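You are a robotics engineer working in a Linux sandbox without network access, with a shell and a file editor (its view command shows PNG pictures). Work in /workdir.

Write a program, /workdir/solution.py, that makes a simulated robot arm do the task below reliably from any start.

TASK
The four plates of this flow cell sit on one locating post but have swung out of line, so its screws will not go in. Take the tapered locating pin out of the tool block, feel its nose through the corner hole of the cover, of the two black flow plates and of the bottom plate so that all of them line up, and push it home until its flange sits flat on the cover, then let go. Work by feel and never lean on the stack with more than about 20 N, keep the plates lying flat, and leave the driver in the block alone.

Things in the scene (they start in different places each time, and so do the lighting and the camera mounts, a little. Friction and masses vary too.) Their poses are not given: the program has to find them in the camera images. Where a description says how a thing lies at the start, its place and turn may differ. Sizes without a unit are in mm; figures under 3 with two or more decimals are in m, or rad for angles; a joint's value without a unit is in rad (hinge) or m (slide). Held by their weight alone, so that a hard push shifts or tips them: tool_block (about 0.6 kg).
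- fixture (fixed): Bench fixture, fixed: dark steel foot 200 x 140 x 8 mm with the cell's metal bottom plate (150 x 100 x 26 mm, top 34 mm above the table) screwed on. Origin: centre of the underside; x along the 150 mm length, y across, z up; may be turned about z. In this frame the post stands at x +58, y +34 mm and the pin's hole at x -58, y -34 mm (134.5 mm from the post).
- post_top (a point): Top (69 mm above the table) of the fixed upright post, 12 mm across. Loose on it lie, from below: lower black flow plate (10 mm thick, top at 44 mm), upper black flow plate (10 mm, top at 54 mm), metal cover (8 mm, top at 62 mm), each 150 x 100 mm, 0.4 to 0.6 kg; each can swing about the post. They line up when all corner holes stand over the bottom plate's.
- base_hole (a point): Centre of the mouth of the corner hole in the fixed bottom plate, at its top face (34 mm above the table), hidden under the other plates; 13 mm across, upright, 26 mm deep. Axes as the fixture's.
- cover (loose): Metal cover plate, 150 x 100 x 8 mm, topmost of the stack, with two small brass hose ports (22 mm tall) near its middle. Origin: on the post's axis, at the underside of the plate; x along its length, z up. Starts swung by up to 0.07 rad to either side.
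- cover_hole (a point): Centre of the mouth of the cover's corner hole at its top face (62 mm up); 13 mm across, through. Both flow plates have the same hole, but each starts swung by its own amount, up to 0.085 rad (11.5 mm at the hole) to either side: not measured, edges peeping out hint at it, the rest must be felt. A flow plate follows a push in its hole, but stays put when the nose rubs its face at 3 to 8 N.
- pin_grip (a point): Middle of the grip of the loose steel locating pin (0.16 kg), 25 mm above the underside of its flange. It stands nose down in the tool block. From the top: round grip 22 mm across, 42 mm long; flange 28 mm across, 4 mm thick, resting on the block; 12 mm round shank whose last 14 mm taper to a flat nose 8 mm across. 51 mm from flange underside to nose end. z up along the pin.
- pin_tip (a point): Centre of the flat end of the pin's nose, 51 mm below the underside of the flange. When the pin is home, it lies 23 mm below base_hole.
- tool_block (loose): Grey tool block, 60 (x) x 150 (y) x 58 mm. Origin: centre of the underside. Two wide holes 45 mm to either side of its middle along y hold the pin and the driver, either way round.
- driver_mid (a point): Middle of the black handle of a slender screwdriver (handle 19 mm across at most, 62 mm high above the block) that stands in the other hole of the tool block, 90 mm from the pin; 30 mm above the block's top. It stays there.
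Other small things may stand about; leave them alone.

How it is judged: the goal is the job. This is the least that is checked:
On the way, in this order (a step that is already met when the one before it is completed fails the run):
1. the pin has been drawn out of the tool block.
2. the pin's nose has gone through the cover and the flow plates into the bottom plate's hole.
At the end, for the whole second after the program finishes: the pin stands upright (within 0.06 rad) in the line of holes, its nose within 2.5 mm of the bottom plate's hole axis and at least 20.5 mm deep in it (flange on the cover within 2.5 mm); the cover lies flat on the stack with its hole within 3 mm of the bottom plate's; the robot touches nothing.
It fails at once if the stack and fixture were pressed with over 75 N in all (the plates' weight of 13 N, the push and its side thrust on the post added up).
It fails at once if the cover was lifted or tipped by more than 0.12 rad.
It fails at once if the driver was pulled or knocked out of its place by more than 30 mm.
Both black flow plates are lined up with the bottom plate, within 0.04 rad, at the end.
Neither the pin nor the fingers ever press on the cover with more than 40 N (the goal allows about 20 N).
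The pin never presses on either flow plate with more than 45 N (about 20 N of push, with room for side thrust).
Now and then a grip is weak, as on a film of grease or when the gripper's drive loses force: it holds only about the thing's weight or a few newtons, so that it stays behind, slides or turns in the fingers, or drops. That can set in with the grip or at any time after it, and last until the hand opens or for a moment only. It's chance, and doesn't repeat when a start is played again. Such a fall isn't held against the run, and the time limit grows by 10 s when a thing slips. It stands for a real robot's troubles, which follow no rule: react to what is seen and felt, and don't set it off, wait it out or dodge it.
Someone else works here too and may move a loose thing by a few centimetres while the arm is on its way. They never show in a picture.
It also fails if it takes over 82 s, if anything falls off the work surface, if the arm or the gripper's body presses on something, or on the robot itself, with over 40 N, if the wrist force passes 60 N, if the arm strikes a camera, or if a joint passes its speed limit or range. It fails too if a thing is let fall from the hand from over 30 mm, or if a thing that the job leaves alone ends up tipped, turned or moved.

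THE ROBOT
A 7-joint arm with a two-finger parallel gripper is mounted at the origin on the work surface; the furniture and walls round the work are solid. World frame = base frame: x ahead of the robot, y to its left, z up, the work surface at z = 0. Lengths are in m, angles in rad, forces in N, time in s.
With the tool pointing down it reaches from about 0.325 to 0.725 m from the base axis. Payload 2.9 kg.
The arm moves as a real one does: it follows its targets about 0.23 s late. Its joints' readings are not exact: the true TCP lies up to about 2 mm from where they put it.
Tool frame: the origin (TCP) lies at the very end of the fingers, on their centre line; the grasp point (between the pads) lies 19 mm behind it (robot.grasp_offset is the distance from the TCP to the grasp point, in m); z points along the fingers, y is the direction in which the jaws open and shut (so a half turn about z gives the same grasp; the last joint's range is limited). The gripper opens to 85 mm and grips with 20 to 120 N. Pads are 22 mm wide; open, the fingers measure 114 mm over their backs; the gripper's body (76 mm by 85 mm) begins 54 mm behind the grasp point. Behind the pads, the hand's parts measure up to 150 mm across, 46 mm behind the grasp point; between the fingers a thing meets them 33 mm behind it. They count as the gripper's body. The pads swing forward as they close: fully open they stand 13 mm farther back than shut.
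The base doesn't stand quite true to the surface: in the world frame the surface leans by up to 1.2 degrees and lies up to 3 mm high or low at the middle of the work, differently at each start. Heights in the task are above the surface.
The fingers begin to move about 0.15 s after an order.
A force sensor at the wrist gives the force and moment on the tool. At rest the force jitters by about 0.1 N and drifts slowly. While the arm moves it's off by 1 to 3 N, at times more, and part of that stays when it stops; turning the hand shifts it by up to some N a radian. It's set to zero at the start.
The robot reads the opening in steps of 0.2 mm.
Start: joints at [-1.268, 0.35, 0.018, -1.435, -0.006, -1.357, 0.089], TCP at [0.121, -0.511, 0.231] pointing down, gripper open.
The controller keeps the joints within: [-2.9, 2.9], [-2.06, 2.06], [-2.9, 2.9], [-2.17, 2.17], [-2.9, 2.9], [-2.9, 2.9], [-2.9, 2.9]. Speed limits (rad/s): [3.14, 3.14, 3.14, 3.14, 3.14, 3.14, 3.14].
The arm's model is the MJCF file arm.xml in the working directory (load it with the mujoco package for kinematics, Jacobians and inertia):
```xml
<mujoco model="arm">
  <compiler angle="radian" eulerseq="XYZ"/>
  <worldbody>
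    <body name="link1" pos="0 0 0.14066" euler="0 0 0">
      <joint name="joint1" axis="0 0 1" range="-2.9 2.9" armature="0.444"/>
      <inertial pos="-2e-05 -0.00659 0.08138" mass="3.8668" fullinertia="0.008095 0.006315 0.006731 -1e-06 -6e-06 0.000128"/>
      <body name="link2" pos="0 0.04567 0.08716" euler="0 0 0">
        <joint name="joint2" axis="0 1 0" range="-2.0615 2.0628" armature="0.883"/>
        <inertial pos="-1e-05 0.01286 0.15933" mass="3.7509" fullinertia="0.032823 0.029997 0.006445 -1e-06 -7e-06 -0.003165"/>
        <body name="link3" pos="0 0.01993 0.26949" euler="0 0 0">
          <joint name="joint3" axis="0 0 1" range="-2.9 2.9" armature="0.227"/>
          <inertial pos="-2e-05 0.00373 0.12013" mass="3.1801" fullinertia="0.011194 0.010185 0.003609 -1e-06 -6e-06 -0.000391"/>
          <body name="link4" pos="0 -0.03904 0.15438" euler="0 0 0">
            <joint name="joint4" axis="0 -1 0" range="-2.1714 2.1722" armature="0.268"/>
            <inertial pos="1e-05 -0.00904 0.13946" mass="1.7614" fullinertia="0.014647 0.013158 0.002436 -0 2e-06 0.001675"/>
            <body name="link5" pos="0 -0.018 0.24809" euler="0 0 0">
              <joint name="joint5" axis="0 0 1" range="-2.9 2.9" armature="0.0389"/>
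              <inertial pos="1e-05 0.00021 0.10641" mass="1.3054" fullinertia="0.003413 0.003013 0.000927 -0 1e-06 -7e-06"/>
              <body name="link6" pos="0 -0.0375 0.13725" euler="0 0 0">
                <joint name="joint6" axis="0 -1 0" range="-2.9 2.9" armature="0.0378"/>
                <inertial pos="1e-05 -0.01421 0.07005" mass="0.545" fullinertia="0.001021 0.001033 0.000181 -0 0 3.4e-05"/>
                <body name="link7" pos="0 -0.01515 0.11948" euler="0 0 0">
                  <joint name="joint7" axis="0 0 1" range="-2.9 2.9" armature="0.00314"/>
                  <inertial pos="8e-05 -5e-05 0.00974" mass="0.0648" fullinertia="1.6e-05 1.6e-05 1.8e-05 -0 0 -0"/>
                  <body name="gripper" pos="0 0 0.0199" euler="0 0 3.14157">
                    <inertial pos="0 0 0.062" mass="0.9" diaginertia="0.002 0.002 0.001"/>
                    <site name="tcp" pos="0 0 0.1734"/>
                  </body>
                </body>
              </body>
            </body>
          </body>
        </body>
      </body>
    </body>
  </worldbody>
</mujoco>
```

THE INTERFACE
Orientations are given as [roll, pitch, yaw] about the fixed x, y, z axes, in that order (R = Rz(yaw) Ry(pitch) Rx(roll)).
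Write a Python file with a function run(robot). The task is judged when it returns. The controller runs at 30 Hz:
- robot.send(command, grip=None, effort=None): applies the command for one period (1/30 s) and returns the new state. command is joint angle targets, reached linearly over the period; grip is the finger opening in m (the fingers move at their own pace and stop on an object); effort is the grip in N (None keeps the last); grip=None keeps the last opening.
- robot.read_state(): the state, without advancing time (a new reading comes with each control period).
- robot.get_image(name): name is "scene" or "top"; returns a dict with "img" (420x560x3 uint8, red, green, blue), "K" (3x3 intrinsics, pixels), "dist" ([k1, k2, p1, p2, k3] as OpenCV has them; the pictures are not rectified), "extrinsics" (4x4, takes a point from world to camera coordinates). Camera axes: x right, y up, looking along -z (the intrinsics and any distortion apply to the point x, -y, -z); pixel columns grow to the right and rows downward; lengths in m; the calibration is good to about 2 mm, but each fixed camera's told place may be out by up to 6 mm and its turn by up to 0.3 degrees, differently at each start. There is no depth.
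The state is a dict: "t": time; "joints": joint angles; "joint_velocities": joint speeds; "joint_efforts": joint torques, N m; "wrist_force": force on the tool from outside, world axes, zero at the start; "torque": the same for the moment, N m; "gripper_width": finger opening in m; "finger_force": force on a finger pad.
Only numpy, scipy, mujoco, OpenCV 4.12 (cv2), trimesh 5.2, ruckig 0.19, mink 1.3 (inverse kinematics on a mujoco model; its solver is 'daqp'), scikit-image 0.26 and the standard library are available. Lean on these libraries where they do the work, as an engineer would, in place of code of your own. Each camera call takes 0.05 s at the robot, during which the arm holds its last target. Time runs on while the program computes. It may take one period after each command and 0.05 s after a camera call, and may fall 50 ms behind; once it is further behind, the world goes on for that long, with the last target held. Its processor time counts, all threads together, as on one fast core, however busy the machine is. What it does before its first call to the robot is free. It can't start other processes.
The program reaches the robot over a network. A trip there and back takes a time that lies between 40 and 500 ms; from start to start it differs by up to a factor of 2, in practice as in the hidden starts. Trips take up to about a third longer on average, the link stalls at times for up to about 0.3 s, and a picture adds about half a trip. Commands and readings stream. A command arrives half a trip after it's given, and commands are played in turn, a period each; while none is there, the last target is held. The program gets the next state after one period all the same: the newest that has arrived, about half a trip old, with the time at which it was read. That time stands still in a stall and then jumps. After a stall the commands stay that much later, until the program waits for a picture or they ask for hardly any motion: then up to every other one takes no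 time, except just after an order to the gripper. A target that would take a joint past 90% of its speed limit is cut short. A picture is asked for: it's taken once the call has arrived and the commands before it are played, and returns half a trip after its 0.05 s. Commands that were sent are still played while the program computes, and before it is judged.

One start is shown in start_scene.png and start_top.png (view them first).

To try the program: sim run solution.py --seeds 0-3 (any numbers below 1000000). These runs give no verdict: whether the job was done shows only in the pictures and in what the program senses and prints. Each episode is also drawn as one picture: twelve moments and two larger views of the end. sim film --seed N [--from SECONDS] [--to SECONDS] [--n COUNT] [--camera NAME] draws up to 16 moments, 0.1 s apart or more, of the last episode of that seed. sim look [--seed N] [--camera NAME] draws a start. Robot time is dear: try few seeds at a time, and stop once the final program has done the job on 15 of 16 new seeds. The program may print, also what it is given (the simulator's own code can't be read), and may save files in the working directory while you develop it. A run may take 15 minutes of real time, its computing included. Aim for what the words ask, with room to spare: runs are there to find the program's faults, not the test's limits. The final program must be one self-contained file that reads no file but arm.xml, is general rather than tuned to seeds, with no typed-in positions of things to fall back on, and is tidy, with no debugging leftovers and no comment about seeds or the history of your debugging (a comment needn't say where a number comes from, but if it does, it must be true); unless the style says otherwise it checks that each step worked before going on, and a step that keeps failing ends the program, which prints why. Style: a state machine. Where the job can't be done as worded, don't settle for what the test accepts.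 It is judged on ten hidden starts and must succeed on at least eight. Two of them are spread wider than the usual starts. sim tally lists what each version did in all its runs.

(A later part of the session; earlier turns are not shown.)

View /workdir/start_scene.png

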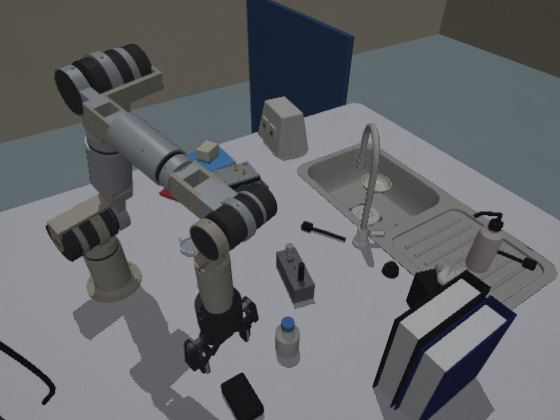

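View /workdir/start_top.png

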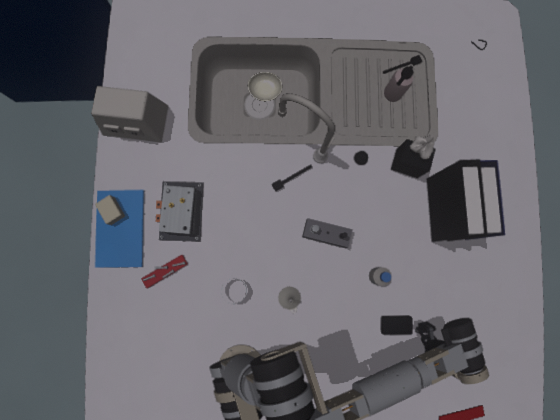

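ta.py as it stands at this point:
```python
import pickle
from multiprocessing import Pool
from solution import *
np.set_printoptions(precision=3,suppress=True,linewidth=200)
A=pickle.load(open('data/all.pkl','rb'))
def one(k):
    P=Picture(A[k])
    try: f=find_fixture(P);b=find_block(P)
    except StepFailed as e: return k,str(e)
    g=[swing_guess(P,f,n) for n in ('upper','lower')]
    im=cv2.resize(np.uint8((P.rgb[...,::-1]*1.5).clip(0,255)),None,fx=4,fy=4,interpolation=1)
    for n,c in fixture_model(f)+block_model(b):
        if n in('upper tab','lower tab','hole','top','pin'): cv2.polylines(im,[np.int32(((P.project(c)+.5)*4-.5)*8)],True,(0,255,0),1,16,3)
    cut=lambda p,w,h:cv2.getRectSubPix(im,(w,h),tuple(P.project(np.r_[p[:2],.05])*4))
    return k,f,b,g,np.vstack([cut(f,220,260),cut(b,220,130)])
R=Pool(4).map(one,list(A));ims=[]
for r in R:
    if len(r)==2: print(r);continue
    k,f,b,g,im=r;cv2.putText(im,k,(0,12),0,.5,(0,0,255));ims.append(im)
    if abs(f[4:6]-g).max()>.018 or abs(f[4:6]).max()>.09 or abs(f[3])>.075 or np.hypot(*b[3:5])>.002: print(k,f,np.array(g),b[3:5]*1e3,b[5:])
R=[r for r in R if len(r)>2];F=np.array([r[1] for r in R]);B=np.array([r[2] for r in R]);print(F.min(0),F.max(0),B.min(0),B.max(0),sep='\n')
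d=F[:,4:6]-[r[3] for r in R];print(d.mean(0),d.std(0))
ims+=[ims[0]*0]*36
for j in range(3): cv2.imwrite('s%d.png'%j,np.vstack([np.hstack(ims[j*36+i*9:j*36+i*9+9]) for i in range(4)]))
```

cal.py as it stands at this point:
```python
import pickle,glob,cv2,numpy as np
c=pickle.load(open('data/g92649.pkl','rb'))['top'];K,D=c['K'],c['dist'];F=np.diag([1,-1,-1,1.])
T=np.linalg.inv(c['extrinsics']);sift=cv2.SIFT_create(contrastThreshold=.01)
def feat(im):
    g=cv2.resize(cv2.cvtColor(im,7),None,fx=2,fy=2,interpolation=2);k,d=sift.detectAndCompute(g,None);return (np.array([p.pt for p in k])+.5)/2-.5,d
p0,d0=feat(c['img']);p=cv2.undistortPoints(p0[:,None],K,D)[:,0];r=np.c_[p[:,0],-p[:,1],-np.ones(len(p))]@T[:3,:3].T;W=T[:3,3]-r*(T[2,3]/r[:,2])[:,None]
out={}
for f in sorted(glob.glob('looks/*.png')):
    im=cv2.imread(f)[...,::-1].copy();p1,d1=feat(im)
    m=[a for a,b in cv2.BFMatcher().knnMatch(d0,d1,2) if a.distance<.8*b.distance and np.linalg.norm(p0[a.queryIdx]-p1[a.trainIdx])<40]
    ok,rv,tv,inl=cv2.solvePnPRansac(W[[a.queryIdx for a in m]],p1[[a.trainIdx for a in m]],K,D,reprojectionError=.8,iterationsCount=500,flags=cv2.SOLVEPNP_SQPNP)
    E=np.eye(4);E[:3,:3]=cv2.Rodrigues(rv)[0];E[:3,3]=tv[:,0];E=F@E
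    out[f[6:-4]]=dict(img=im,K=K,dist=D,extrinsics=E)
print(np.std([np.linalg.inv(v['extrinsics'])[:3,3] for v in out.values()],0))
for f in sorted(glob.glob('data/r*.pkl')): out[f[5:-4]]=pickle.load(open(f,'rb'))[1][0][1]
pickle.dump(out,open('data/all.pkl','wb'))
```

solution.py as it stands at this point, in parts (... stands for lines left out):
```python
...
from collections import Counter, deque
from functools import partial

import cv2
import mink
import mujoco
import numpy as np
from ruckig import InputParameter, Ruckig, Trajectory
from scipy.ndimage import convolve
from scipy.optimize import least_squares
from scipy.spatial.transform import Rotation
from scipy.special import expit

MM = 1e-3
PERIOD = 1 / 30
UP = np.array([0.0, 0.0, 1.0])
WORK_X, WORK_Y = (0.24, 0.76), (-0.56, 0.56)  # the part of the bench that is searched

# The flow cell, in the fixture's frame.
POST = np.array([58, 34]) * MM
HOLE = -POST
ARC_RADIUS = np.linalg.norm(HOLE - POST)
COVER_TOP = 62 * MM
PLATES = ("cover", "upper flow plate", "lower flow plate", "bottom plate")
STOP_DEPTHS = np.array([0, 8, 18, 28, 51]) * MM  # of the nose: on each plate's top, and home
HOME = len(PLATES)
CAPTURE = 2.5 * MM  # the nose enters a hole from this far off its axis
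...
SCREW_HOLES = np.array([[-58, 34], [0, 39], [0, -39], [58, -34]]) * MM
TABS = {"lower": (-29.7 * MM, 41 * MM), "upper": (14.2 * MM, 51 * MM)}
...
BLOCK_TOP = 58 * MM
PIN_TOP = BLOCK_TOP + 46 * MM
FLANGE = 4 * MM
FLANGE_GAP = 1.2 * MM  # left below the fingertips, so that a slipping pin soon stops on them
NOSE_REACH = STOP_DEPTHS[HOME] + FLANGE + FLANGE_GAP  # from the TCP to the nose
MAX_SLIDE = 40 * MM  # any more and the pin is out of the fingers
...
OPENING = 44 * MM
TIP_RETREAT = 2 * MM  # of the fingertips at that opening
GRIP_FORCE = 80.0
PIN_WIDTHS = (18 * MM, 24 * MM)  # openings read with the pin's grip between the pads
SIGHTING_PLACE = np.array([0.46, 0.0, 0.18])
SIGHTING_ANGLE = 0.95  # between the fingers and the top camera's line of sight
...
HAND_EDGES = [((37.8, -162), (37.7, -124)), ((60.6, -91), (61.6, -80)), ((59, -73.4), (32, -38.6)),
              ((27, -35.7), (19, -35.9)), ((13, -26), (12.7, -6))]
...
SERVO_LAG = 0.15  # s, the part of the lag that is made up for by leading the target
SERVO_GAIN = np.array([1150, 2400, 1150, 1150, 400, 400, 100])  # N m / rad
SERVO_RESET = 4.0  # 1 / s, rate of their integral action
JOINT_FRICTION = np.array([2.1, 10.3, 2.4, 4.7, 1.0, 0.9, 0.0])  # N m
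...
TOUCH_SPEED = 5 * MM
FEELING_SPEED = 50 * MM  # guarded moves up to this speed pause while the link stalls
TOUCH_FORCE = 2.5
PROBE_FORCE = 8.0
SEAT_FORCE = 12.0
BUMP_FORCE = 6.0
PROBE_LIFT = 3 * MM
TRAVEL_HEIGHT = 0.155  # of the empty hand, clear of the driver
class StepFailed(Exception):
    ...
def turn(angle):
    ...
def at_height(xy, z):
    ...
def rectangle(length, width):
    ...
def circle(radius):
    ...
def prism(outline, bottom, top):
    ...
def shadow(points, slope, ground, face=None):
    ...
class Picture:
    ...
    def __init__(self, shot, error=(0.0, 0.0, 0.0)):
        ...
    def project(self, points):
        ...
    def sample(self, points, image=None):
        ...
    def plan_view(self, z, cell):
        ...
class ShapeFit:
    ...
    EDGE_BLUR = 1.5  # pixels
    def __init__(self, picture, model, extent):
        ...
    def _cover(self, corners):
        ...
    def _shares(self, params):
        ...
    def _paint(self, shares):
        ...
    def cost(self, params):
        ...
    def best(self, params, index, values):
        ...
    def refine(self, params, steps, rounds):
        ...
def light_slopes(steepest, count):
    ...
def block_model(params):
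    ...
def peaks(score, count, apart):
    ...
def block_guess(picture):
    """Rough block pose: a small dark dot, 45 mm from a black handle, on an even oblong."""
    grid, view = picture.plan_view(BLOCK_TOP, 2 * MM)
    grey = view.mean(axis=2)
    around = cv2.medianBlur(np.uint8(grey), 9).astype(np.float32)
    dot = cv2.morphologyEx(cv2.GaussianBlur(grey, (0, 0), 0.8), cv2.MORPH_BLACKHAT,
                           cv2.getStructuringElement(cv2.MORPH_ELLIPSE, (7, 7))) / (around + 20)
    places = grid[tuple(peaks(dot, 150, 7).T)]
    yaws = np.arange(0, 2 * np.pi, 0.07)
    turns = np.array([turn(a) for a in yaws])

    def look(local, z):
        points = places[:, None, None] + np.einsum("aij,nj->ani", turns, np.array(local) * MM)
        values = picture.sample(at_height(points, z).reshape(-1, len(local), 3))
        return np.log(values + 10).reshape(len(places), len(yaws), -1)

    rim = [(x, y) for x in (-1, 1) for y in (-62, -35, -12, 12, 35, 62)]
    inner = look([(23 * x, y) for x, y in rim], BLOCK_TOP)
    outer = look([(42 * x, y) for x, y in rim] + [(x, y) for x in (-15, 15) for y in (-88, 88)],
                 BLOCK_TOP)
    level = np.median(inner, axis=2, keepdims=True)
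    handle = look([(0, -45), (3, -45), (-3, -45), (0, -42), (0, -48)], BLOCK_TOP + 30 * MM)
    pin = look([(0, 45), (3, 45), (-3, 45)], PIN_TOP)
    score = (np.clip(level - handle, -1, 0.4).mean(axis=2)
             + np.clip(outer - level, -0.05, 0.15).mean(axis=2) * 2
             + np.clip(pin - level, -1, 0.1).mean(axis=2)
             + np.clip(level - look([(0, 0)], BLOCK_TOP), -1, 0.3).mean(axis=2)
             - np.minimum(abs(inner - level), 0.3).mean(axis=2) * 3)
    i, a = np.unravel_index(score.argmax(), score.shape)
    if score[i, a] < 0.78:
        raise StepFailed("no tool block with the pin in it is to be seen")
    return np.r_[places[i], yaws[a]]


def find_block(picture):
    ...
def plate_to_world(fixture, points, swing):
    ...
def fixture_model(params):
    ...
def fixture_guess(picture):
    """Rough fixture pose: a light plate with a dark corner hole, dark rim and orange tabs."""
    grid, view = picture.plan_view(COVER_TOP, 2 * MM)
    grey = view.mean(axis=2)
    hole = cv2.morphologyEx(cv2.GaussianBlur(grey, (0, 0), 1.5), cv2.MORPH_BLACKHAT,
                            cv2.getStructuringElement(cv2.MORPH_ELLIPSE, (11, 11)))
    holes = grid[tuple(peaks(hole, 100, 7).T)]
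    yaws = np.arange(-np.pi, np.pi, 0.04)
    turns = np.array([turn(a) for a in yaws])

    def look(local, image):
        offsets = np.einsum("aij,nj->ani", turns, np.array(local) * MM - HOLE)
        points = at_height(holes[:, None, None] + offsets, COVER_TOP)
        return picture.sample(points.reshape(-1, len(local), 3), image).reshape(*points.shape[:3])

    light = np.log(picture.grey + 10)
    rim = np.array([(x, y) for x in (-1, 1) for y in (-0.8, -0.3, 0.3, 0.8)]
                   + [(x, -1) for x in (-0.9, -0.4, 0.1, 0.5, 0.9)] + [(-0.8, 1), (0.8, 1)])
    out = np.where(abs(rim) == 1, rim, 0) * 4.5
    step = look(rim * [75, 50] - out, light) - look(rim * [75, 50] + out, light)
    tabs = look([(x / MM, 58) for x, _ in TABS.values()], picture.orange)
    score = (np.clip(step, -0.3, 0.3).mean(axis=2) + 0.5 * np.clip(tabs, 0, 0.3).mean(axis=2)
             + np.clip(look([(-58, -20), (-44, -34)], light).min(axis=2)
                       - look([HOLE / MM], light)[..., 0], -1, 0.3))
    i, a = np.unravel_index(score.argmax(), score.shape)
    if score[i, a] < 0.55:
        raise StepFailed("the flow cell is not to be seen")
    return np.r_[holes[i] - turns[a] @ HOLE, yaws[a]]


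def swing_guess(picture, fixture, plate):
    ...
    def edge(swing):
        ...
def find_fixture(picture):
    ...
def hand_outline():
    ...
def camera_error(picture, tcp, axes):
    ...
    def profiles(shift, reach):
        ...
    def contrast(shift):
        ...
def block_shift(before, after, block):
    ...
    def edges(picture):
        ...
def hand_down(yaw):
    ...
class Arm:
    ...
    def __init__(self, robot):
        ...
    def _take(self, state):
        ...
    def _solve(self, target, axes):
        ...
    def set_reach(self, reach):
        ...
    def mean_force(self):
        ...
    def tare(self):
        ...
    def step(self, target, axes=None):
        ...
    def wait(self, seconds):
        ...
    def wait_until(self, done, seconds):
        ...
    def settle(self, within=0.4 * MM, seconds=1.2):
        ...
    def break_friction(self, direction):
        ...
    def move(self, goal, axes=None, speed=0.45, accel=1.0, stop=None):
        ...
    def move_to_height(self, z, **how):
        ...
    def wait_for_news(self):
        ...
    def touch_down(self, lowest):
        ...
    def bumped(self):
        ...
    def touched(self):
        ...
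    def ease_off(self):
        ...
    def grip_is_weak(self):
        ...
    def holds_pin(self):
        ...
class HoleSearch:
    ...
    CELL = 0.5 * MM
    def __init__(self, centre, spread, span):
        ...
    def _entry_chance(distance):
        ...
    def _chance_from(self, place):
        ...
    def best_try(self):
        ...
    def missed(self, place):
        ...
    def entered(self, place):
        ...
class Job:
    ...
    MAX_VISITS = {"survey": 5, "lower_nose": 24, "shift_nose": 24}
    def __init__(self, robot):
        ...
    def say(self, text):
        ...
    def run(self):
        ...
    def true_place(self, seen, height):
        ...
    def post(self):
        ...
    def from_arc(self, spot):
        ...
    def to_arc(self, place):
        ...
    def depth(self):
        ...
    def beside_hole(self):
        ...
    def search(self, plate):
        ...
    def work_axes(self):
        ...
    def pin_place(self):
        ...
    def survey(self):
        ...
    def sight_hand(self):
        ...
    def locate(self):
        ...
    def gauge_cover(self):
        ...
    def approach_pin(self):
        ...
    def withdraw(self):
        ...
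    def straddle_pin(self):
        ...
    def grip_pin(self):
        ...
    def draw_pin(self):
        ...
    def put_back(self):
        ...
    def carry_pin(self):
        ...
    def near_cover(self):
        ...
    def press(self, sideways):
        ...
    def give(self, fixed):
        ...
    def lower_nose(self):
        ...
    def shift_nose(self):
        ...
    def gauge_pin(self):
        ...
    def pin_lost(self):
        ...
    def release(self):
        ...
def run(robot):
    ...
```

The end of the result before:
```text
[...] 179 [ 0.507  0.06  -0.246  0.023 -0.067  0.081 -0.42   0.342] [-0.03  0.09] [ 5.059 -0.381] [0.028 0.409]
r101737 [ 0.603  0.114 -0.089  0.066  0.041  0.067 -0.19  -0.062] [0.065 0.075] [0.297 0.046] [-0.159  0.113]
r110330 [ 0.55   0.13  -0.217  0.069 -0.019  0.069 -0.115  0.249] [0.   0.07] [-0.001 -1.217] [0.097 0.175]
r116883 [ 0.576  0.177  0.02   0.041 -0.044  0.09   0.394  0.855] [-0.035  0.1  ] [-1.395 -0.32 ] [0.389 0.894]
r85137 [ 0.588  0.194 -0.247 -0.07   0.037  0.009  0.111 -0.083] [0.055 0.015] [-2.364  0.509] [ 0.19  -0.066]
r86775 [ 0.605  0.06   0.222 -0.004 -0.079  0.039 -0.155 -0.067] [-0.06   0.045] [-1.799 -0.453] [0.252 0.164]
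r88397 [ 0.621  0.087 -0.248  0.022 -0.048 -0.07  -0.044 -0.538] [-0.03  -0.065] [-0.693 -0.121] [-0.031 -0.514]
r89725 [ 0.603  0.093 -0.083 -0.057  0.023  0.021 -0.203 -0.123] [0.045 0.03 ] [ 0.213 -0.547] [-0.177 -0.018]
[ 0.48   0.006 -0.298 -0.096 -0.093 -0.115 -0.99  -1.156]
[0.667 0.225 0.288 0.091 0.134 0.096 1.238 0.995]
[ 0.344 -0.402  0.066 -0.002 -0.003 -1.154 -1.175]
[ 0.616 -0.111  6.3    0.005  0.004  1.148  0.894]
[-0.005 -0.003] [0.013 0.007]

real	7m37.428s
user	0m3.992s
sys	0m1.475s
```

```bash
cd /workdir; python - <<'E'
s=open('cal.py').read()
a=s.index("    ok,rv");b=s.index("    out[f[6")
s=s[:a]+'''    from scipy.optimize import least_squares
    Wm=W[[a.queryIdx for a in m]];u=p1[[a.trainIdx for a in m]];k=(Wm[:,0]>.1)&(Wm[:,0]<1.35)&(Wm[:,1]<.52)&(Wm[:,1]>-.58)|((Wm[:,0]>.75)&(Wm[:,1]>-.8)&(Wm[:,1]<.25));Wm,u=Wm[k],u[k]
    R0=(F@c['extrinsics'])[:3,:3]
    def mk(x): R=cv2.Rodrigues(x[:3])[0]@R0;return R,-R@(T[:3,3]+x[3:])
    def res(x):
        R,t=mk(x);return np.r_[(cv2.projectPoints(Wm,cv2.Rodrigues(R)[0],t,K,D)[0][:,0]-u).ravel(),np.repeat(x[3:]/[.03,.03,.06],4)]
    x=np.zeros(6)
    for fs in (5,1.5,.4): x=least_squares(res,x,loss='cauchy',f_scale=fs,bounds=([-1]*3+[-.03,-.03,-.02],[1]*3+[.03,.02,.03]),x_scale=.01).x
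    E=np.eye(4);E[:3,:3],E[:3,3]=mk(x);E=F@E
'''+s[b:]
open('cal.py','w').write(s)
E
python cal.py;OMP_NUM_THREADS=1 python ta.py
```

View /workdir/s0.png

```text
[0.01145268 0.00963186 0.01045497]
106 [ 0.628  0.138 -0.024 -0.066 -0.074 -0.046  0.829 -0.317] [-0.05 -0.04] [-0.18   0.321] [ 0.889 -0.311]
107 [ 0.484  0.067  0.135  0.071 -0.045  0.091 -0.341 -0.141] [-0.035  0.09 ] [-0.17   0.036] [-0.637 -0.275]
112 [ 0.594  0.098 -0.295  0.005  0.06  -0.037  0.051 -0.452] [ 0.08 -0.03] [0.497 0.296] [ 0.058 -0.438]
114 [ 0.549  0.059  0.114  0.077 -0.073  0.014 -0.104 -0.165] [-0.075  0.01 ] [0.203 0.002] [-0.049 -0.165]
117 [ 0.526  0.146 -0.09   0.053 -0.03  -0.012  0.833 -0.911] [ 0.    -0.005] [-1.045 -0.778] [0.484 0.574]
137 [ 0.583  0.182  0.07  -0.004  0.041 -0.025  0.166 -0.791] [ 0.065 -0.025] [ 0.043 -0.558] [ 0.046 -0.222]
('140', 'no tool block with the pin in it is to be seen')
('146', 'no tool block with the pin in it is to be seen')
154 [ 0.547  0.138 -0.186  0.055  0.069  0.072  0.997 -1.046] [0.09  0.075] [-0.981 -0.647] [1.091 0.168]
158 [ 0.601  0.174  0.05  -0.055 -0.069  0.092  0.494  0.42 ] [-0.065  0.08 ] [ 0.451 -0.315] [-0.04   0.174]
161 [ 0.535  0.111 -0.147 -0.007  0.023 -0.04  -0.281  0.131] [ 0.045 -0.035] [ 0.6   -0.447] [-0.272  0.158]
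163 [ 0.504  0.098  0.171  0.045  0.076 -0.07  -0.768 -0.016] [ 0.095 -0.06 ] [1.252 0.525] [-0.714  0.005]
166 [ 0.54   0.109 -0.164 -0.065  0.094 -0.059 -0.213  0.386] [ 0.1   -0.055] [ 0.181 -0.563] [-0.271  0.124]
174 [ 0.639  0.117 -0.059  0.048  0.075  0.067  0.105 -0.472] [0.085 0.085] [-0.539  0.87 ] [ 0.118 -0.537]
175 [ 0.622  0.097 -0.281  0.021  0.05  -0.042 -0.234 -0.176] [ 0.07  -0.035] [ 0.472 -0.018] [-0.245 -0.167]
178 [ 0.635  0.07   0.149  0.005  0.074  0.043 -0.095 -0.088] [0.095 0.05 ] [ 0.857 -1.013] [-0.005 -0.217]
179 [ 0.496  0.065 -0.229  0.019 -0.092  0.067  0.176  0.376] [-0.095  0.065] [-0.313 -0.798] [0.14  0.291]
r101737 [ 0.603  0.114 -0.089  0.066  0.041  0.067 -0.19  -0.062] [0.065 0.075] [0.297 0.046] [-0.159  0.113]
r110330 [ 0.55   0.13  -0.217  0.069 -0.019  0.069 -0.115  0.249] [0.   0.07] [-0.001 -1.217] [0.097 0.175]
r116883 [ 0.576  0.177  0.02   0.041 -0.044  0.09   0.394  0.855] [-0.035  0.1  ] [-1.395 -0.32 ] [0.389 0.894]
r85137 [ 0.588  0.194 -0.247 -0.07   0.037  0.009  0.111 -0.083] [0.055 0.015] [-2.364  0.509] [ 0.19  -0.066]
r86775 [ 0.605  0.06   0.222 -0.004 -0.079  0.039 -0.155 -0.067] [-0.06   0.045] [-1.799 -0.453] [0.252 0.164]
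r88397 [ 0.621  0.087 -0.248  0.022 -0.048 -0.07  -0.044 -0.538] [-0.03  -0.065] [-0.693 -0.121] [-0.031 -0.514]
r89725 [ 0.603  0.093 -0.083 -0.057  0.023  0.021 -0.203 -0.123] [0.045 0.03 ] [ 0.213 -0.547] [-0.177 -0.018]
[ 0.484  0.012 -0.295 -0.07  -0.092 -0.083 -1.042 -1.128]
[0.639 0.228 0.29  0.077 0.094 0.092 1.041 1.073]
[ 0.34  -0.382  0.064 -0.002 -0.002 -1.068 -1.175]
[ 0.606 -0.112  6.29   0.002  0.002  1.091  0.969]
[-0.008 -0.002] [0.009 0.005]
```

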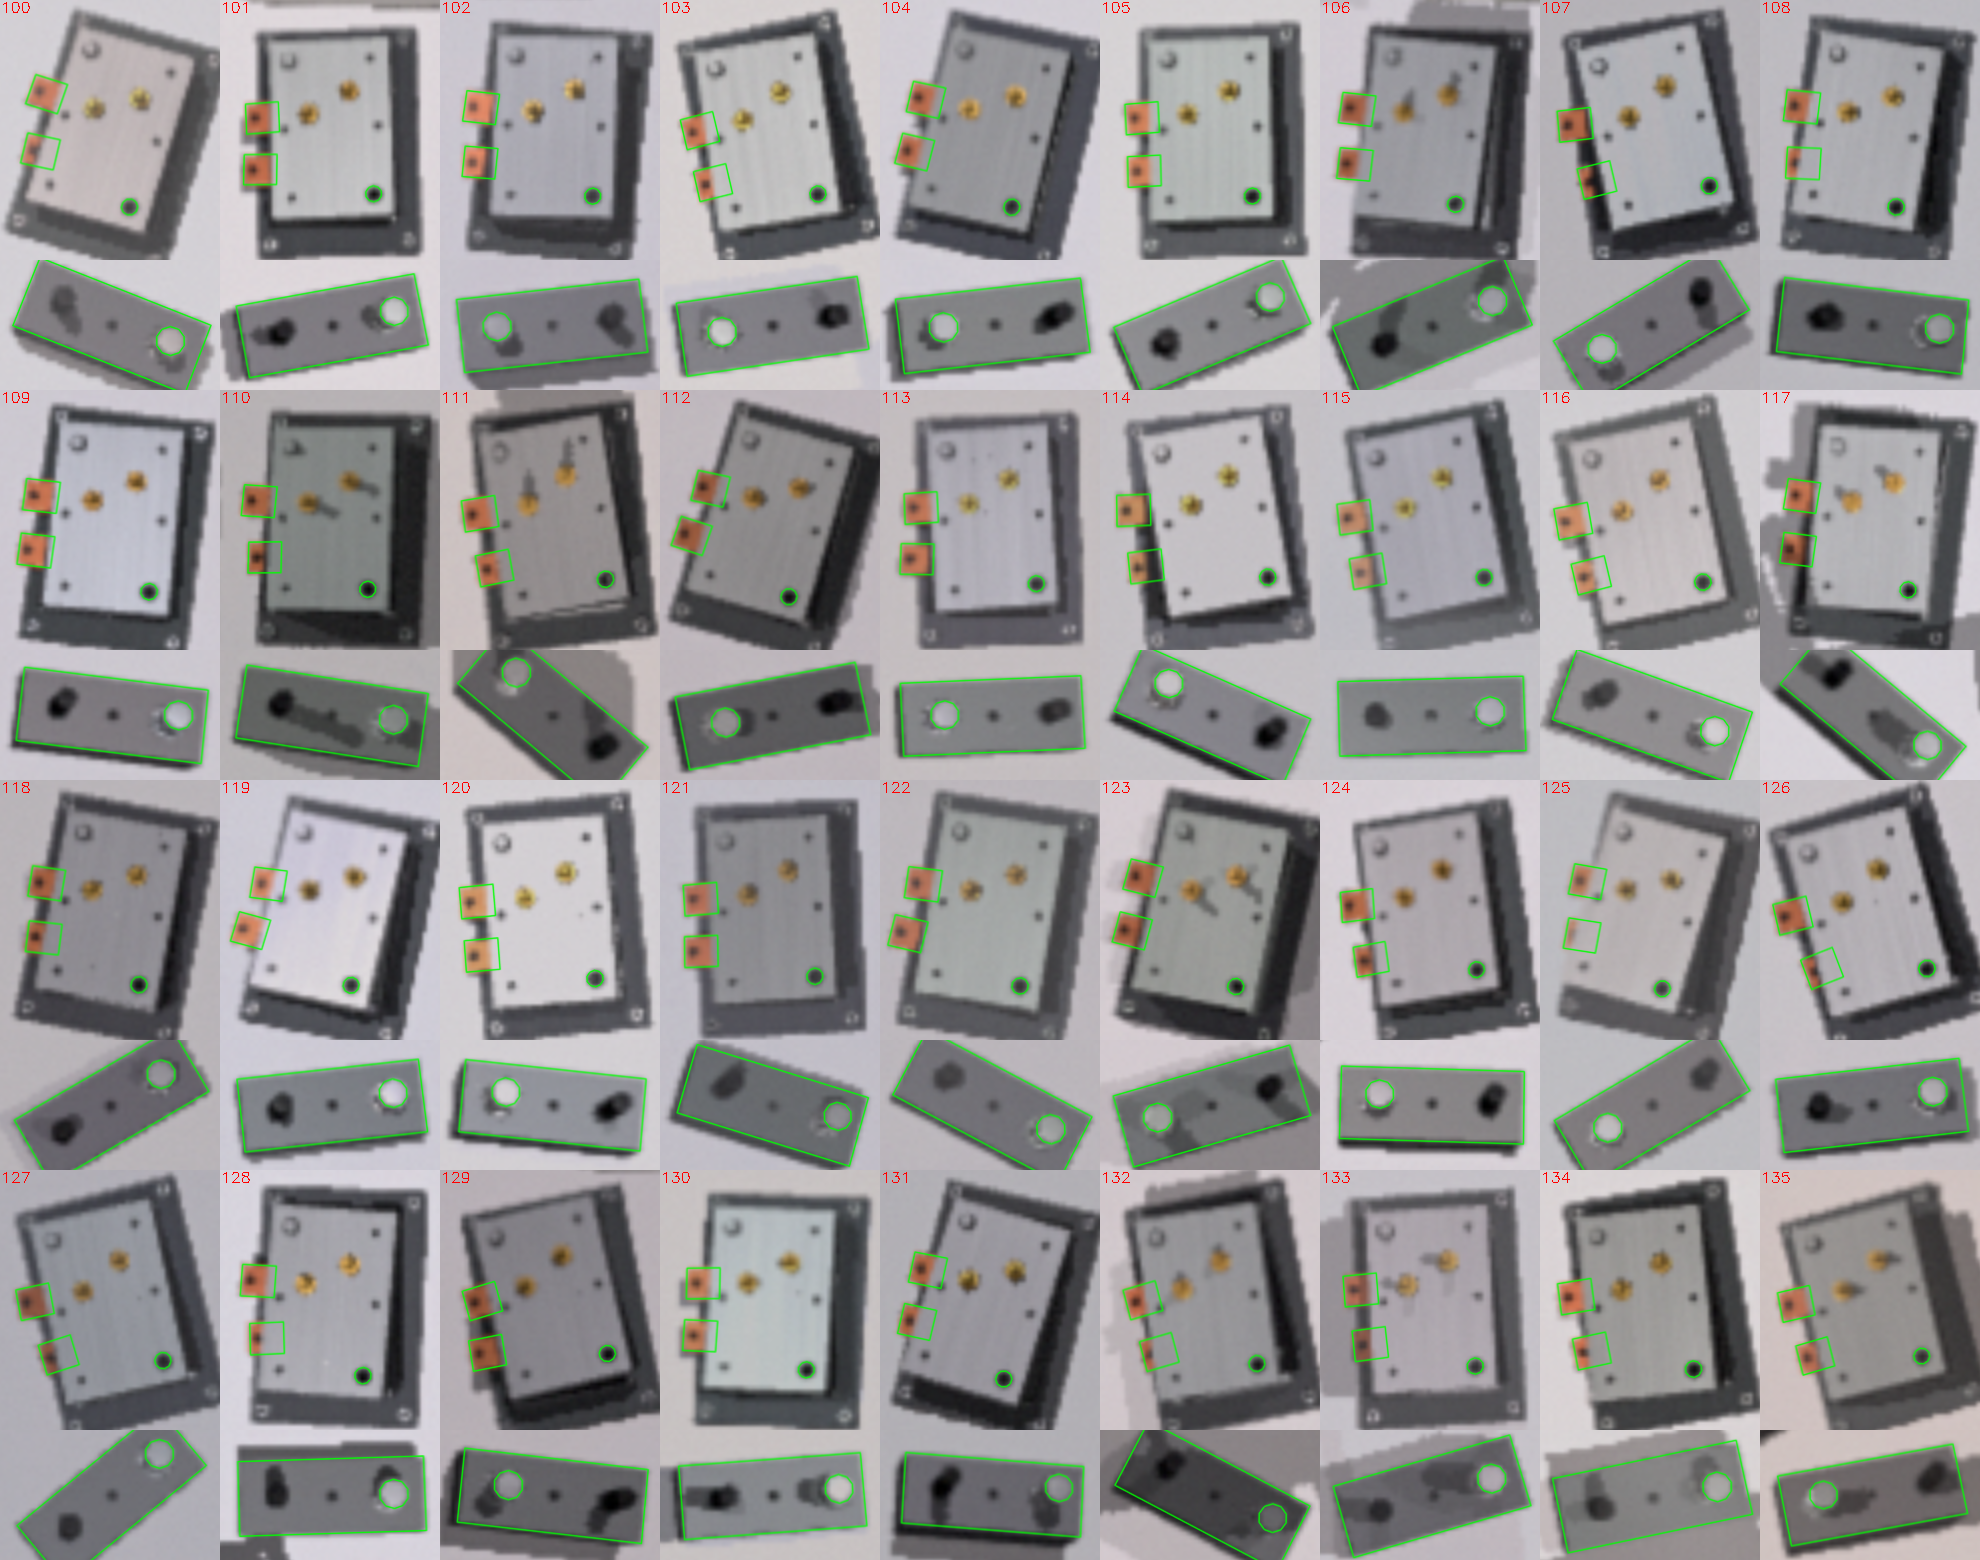

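```bash
cd /workdir; cat > tb.py <<'E'
import pickle,re
from multiprocessing import Pool
src=open('solution.py').read()
src=src.replace("    if score[i, a] < 0.78:","    return score,places,yaws\n    if 0:").replace("    if score[i, a] < 0.55:","    return score,holes,yaws\n    if 0:")
exec(src)
np.set_printoptions(precision=2,suppress=True,linewidth=200)
A=pickle.load(open('data/all.pkl','rb'))
def one(k):
    P=Picture(A[k]);o=[]
    for g in (block_guess,fixture_guess):
        s,p,y=g(P);m=s.max(1);i=m.argmax();far=np.linalg.norm(p-p[i],axis=1)>.01;j=s[i].argmax();dy=abs((y-y[j]+np.pi)%(2*np.pi)-np.pi)>.3
        o+=[m[i],max(m[far].max(),s[i][dy].max())]
    return o
R=np.array(Pool(4).map(one,list(A)));K=list(A)
for c in (0,2):
    for i in np.argsort(R[:,c]-R[:,c+1])[:8]: print(K[i],R[i,c:c+2])
    print(R[:,c].min(),R[:,c+1].max())
ks=[K[i] for i in np.argsort(R[:,0]-R[:,1])[:4]]
cv2.imwrite('m.png',np.hstack([cv2.resize(cv2.convertScaleAbs(A[k]['img'][150:300,250:400,::-1],alpha=1.6),None,fx=3.3,fy=3.3) for k in ks]))
E
OMP_NUM_THREADS=1 python tb.py
```

View /workdir/m.png

```text
140 [0.73 0.7 ]
146 [0.76 0.66]
102 [0.83 0.72]
r116883 [1.02 0.91]
163 [0.86 0.74]
162 [0.86 0.72]
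131 [0.85 0.7 ]
153 [0.84 0.66]
0.73212135 0.9124099
114 [0.68 0.6 ]
157 [0.69 0.6 ]
147 [0.7 0.6]
107 [0.71 0.6 ]
177 [0.7  0.58]
r92267 [0.71 0.6 ]
143 [0.72 0.6 ]
115 [0.72 0.6 ]
0.6442352 0.6093926
```

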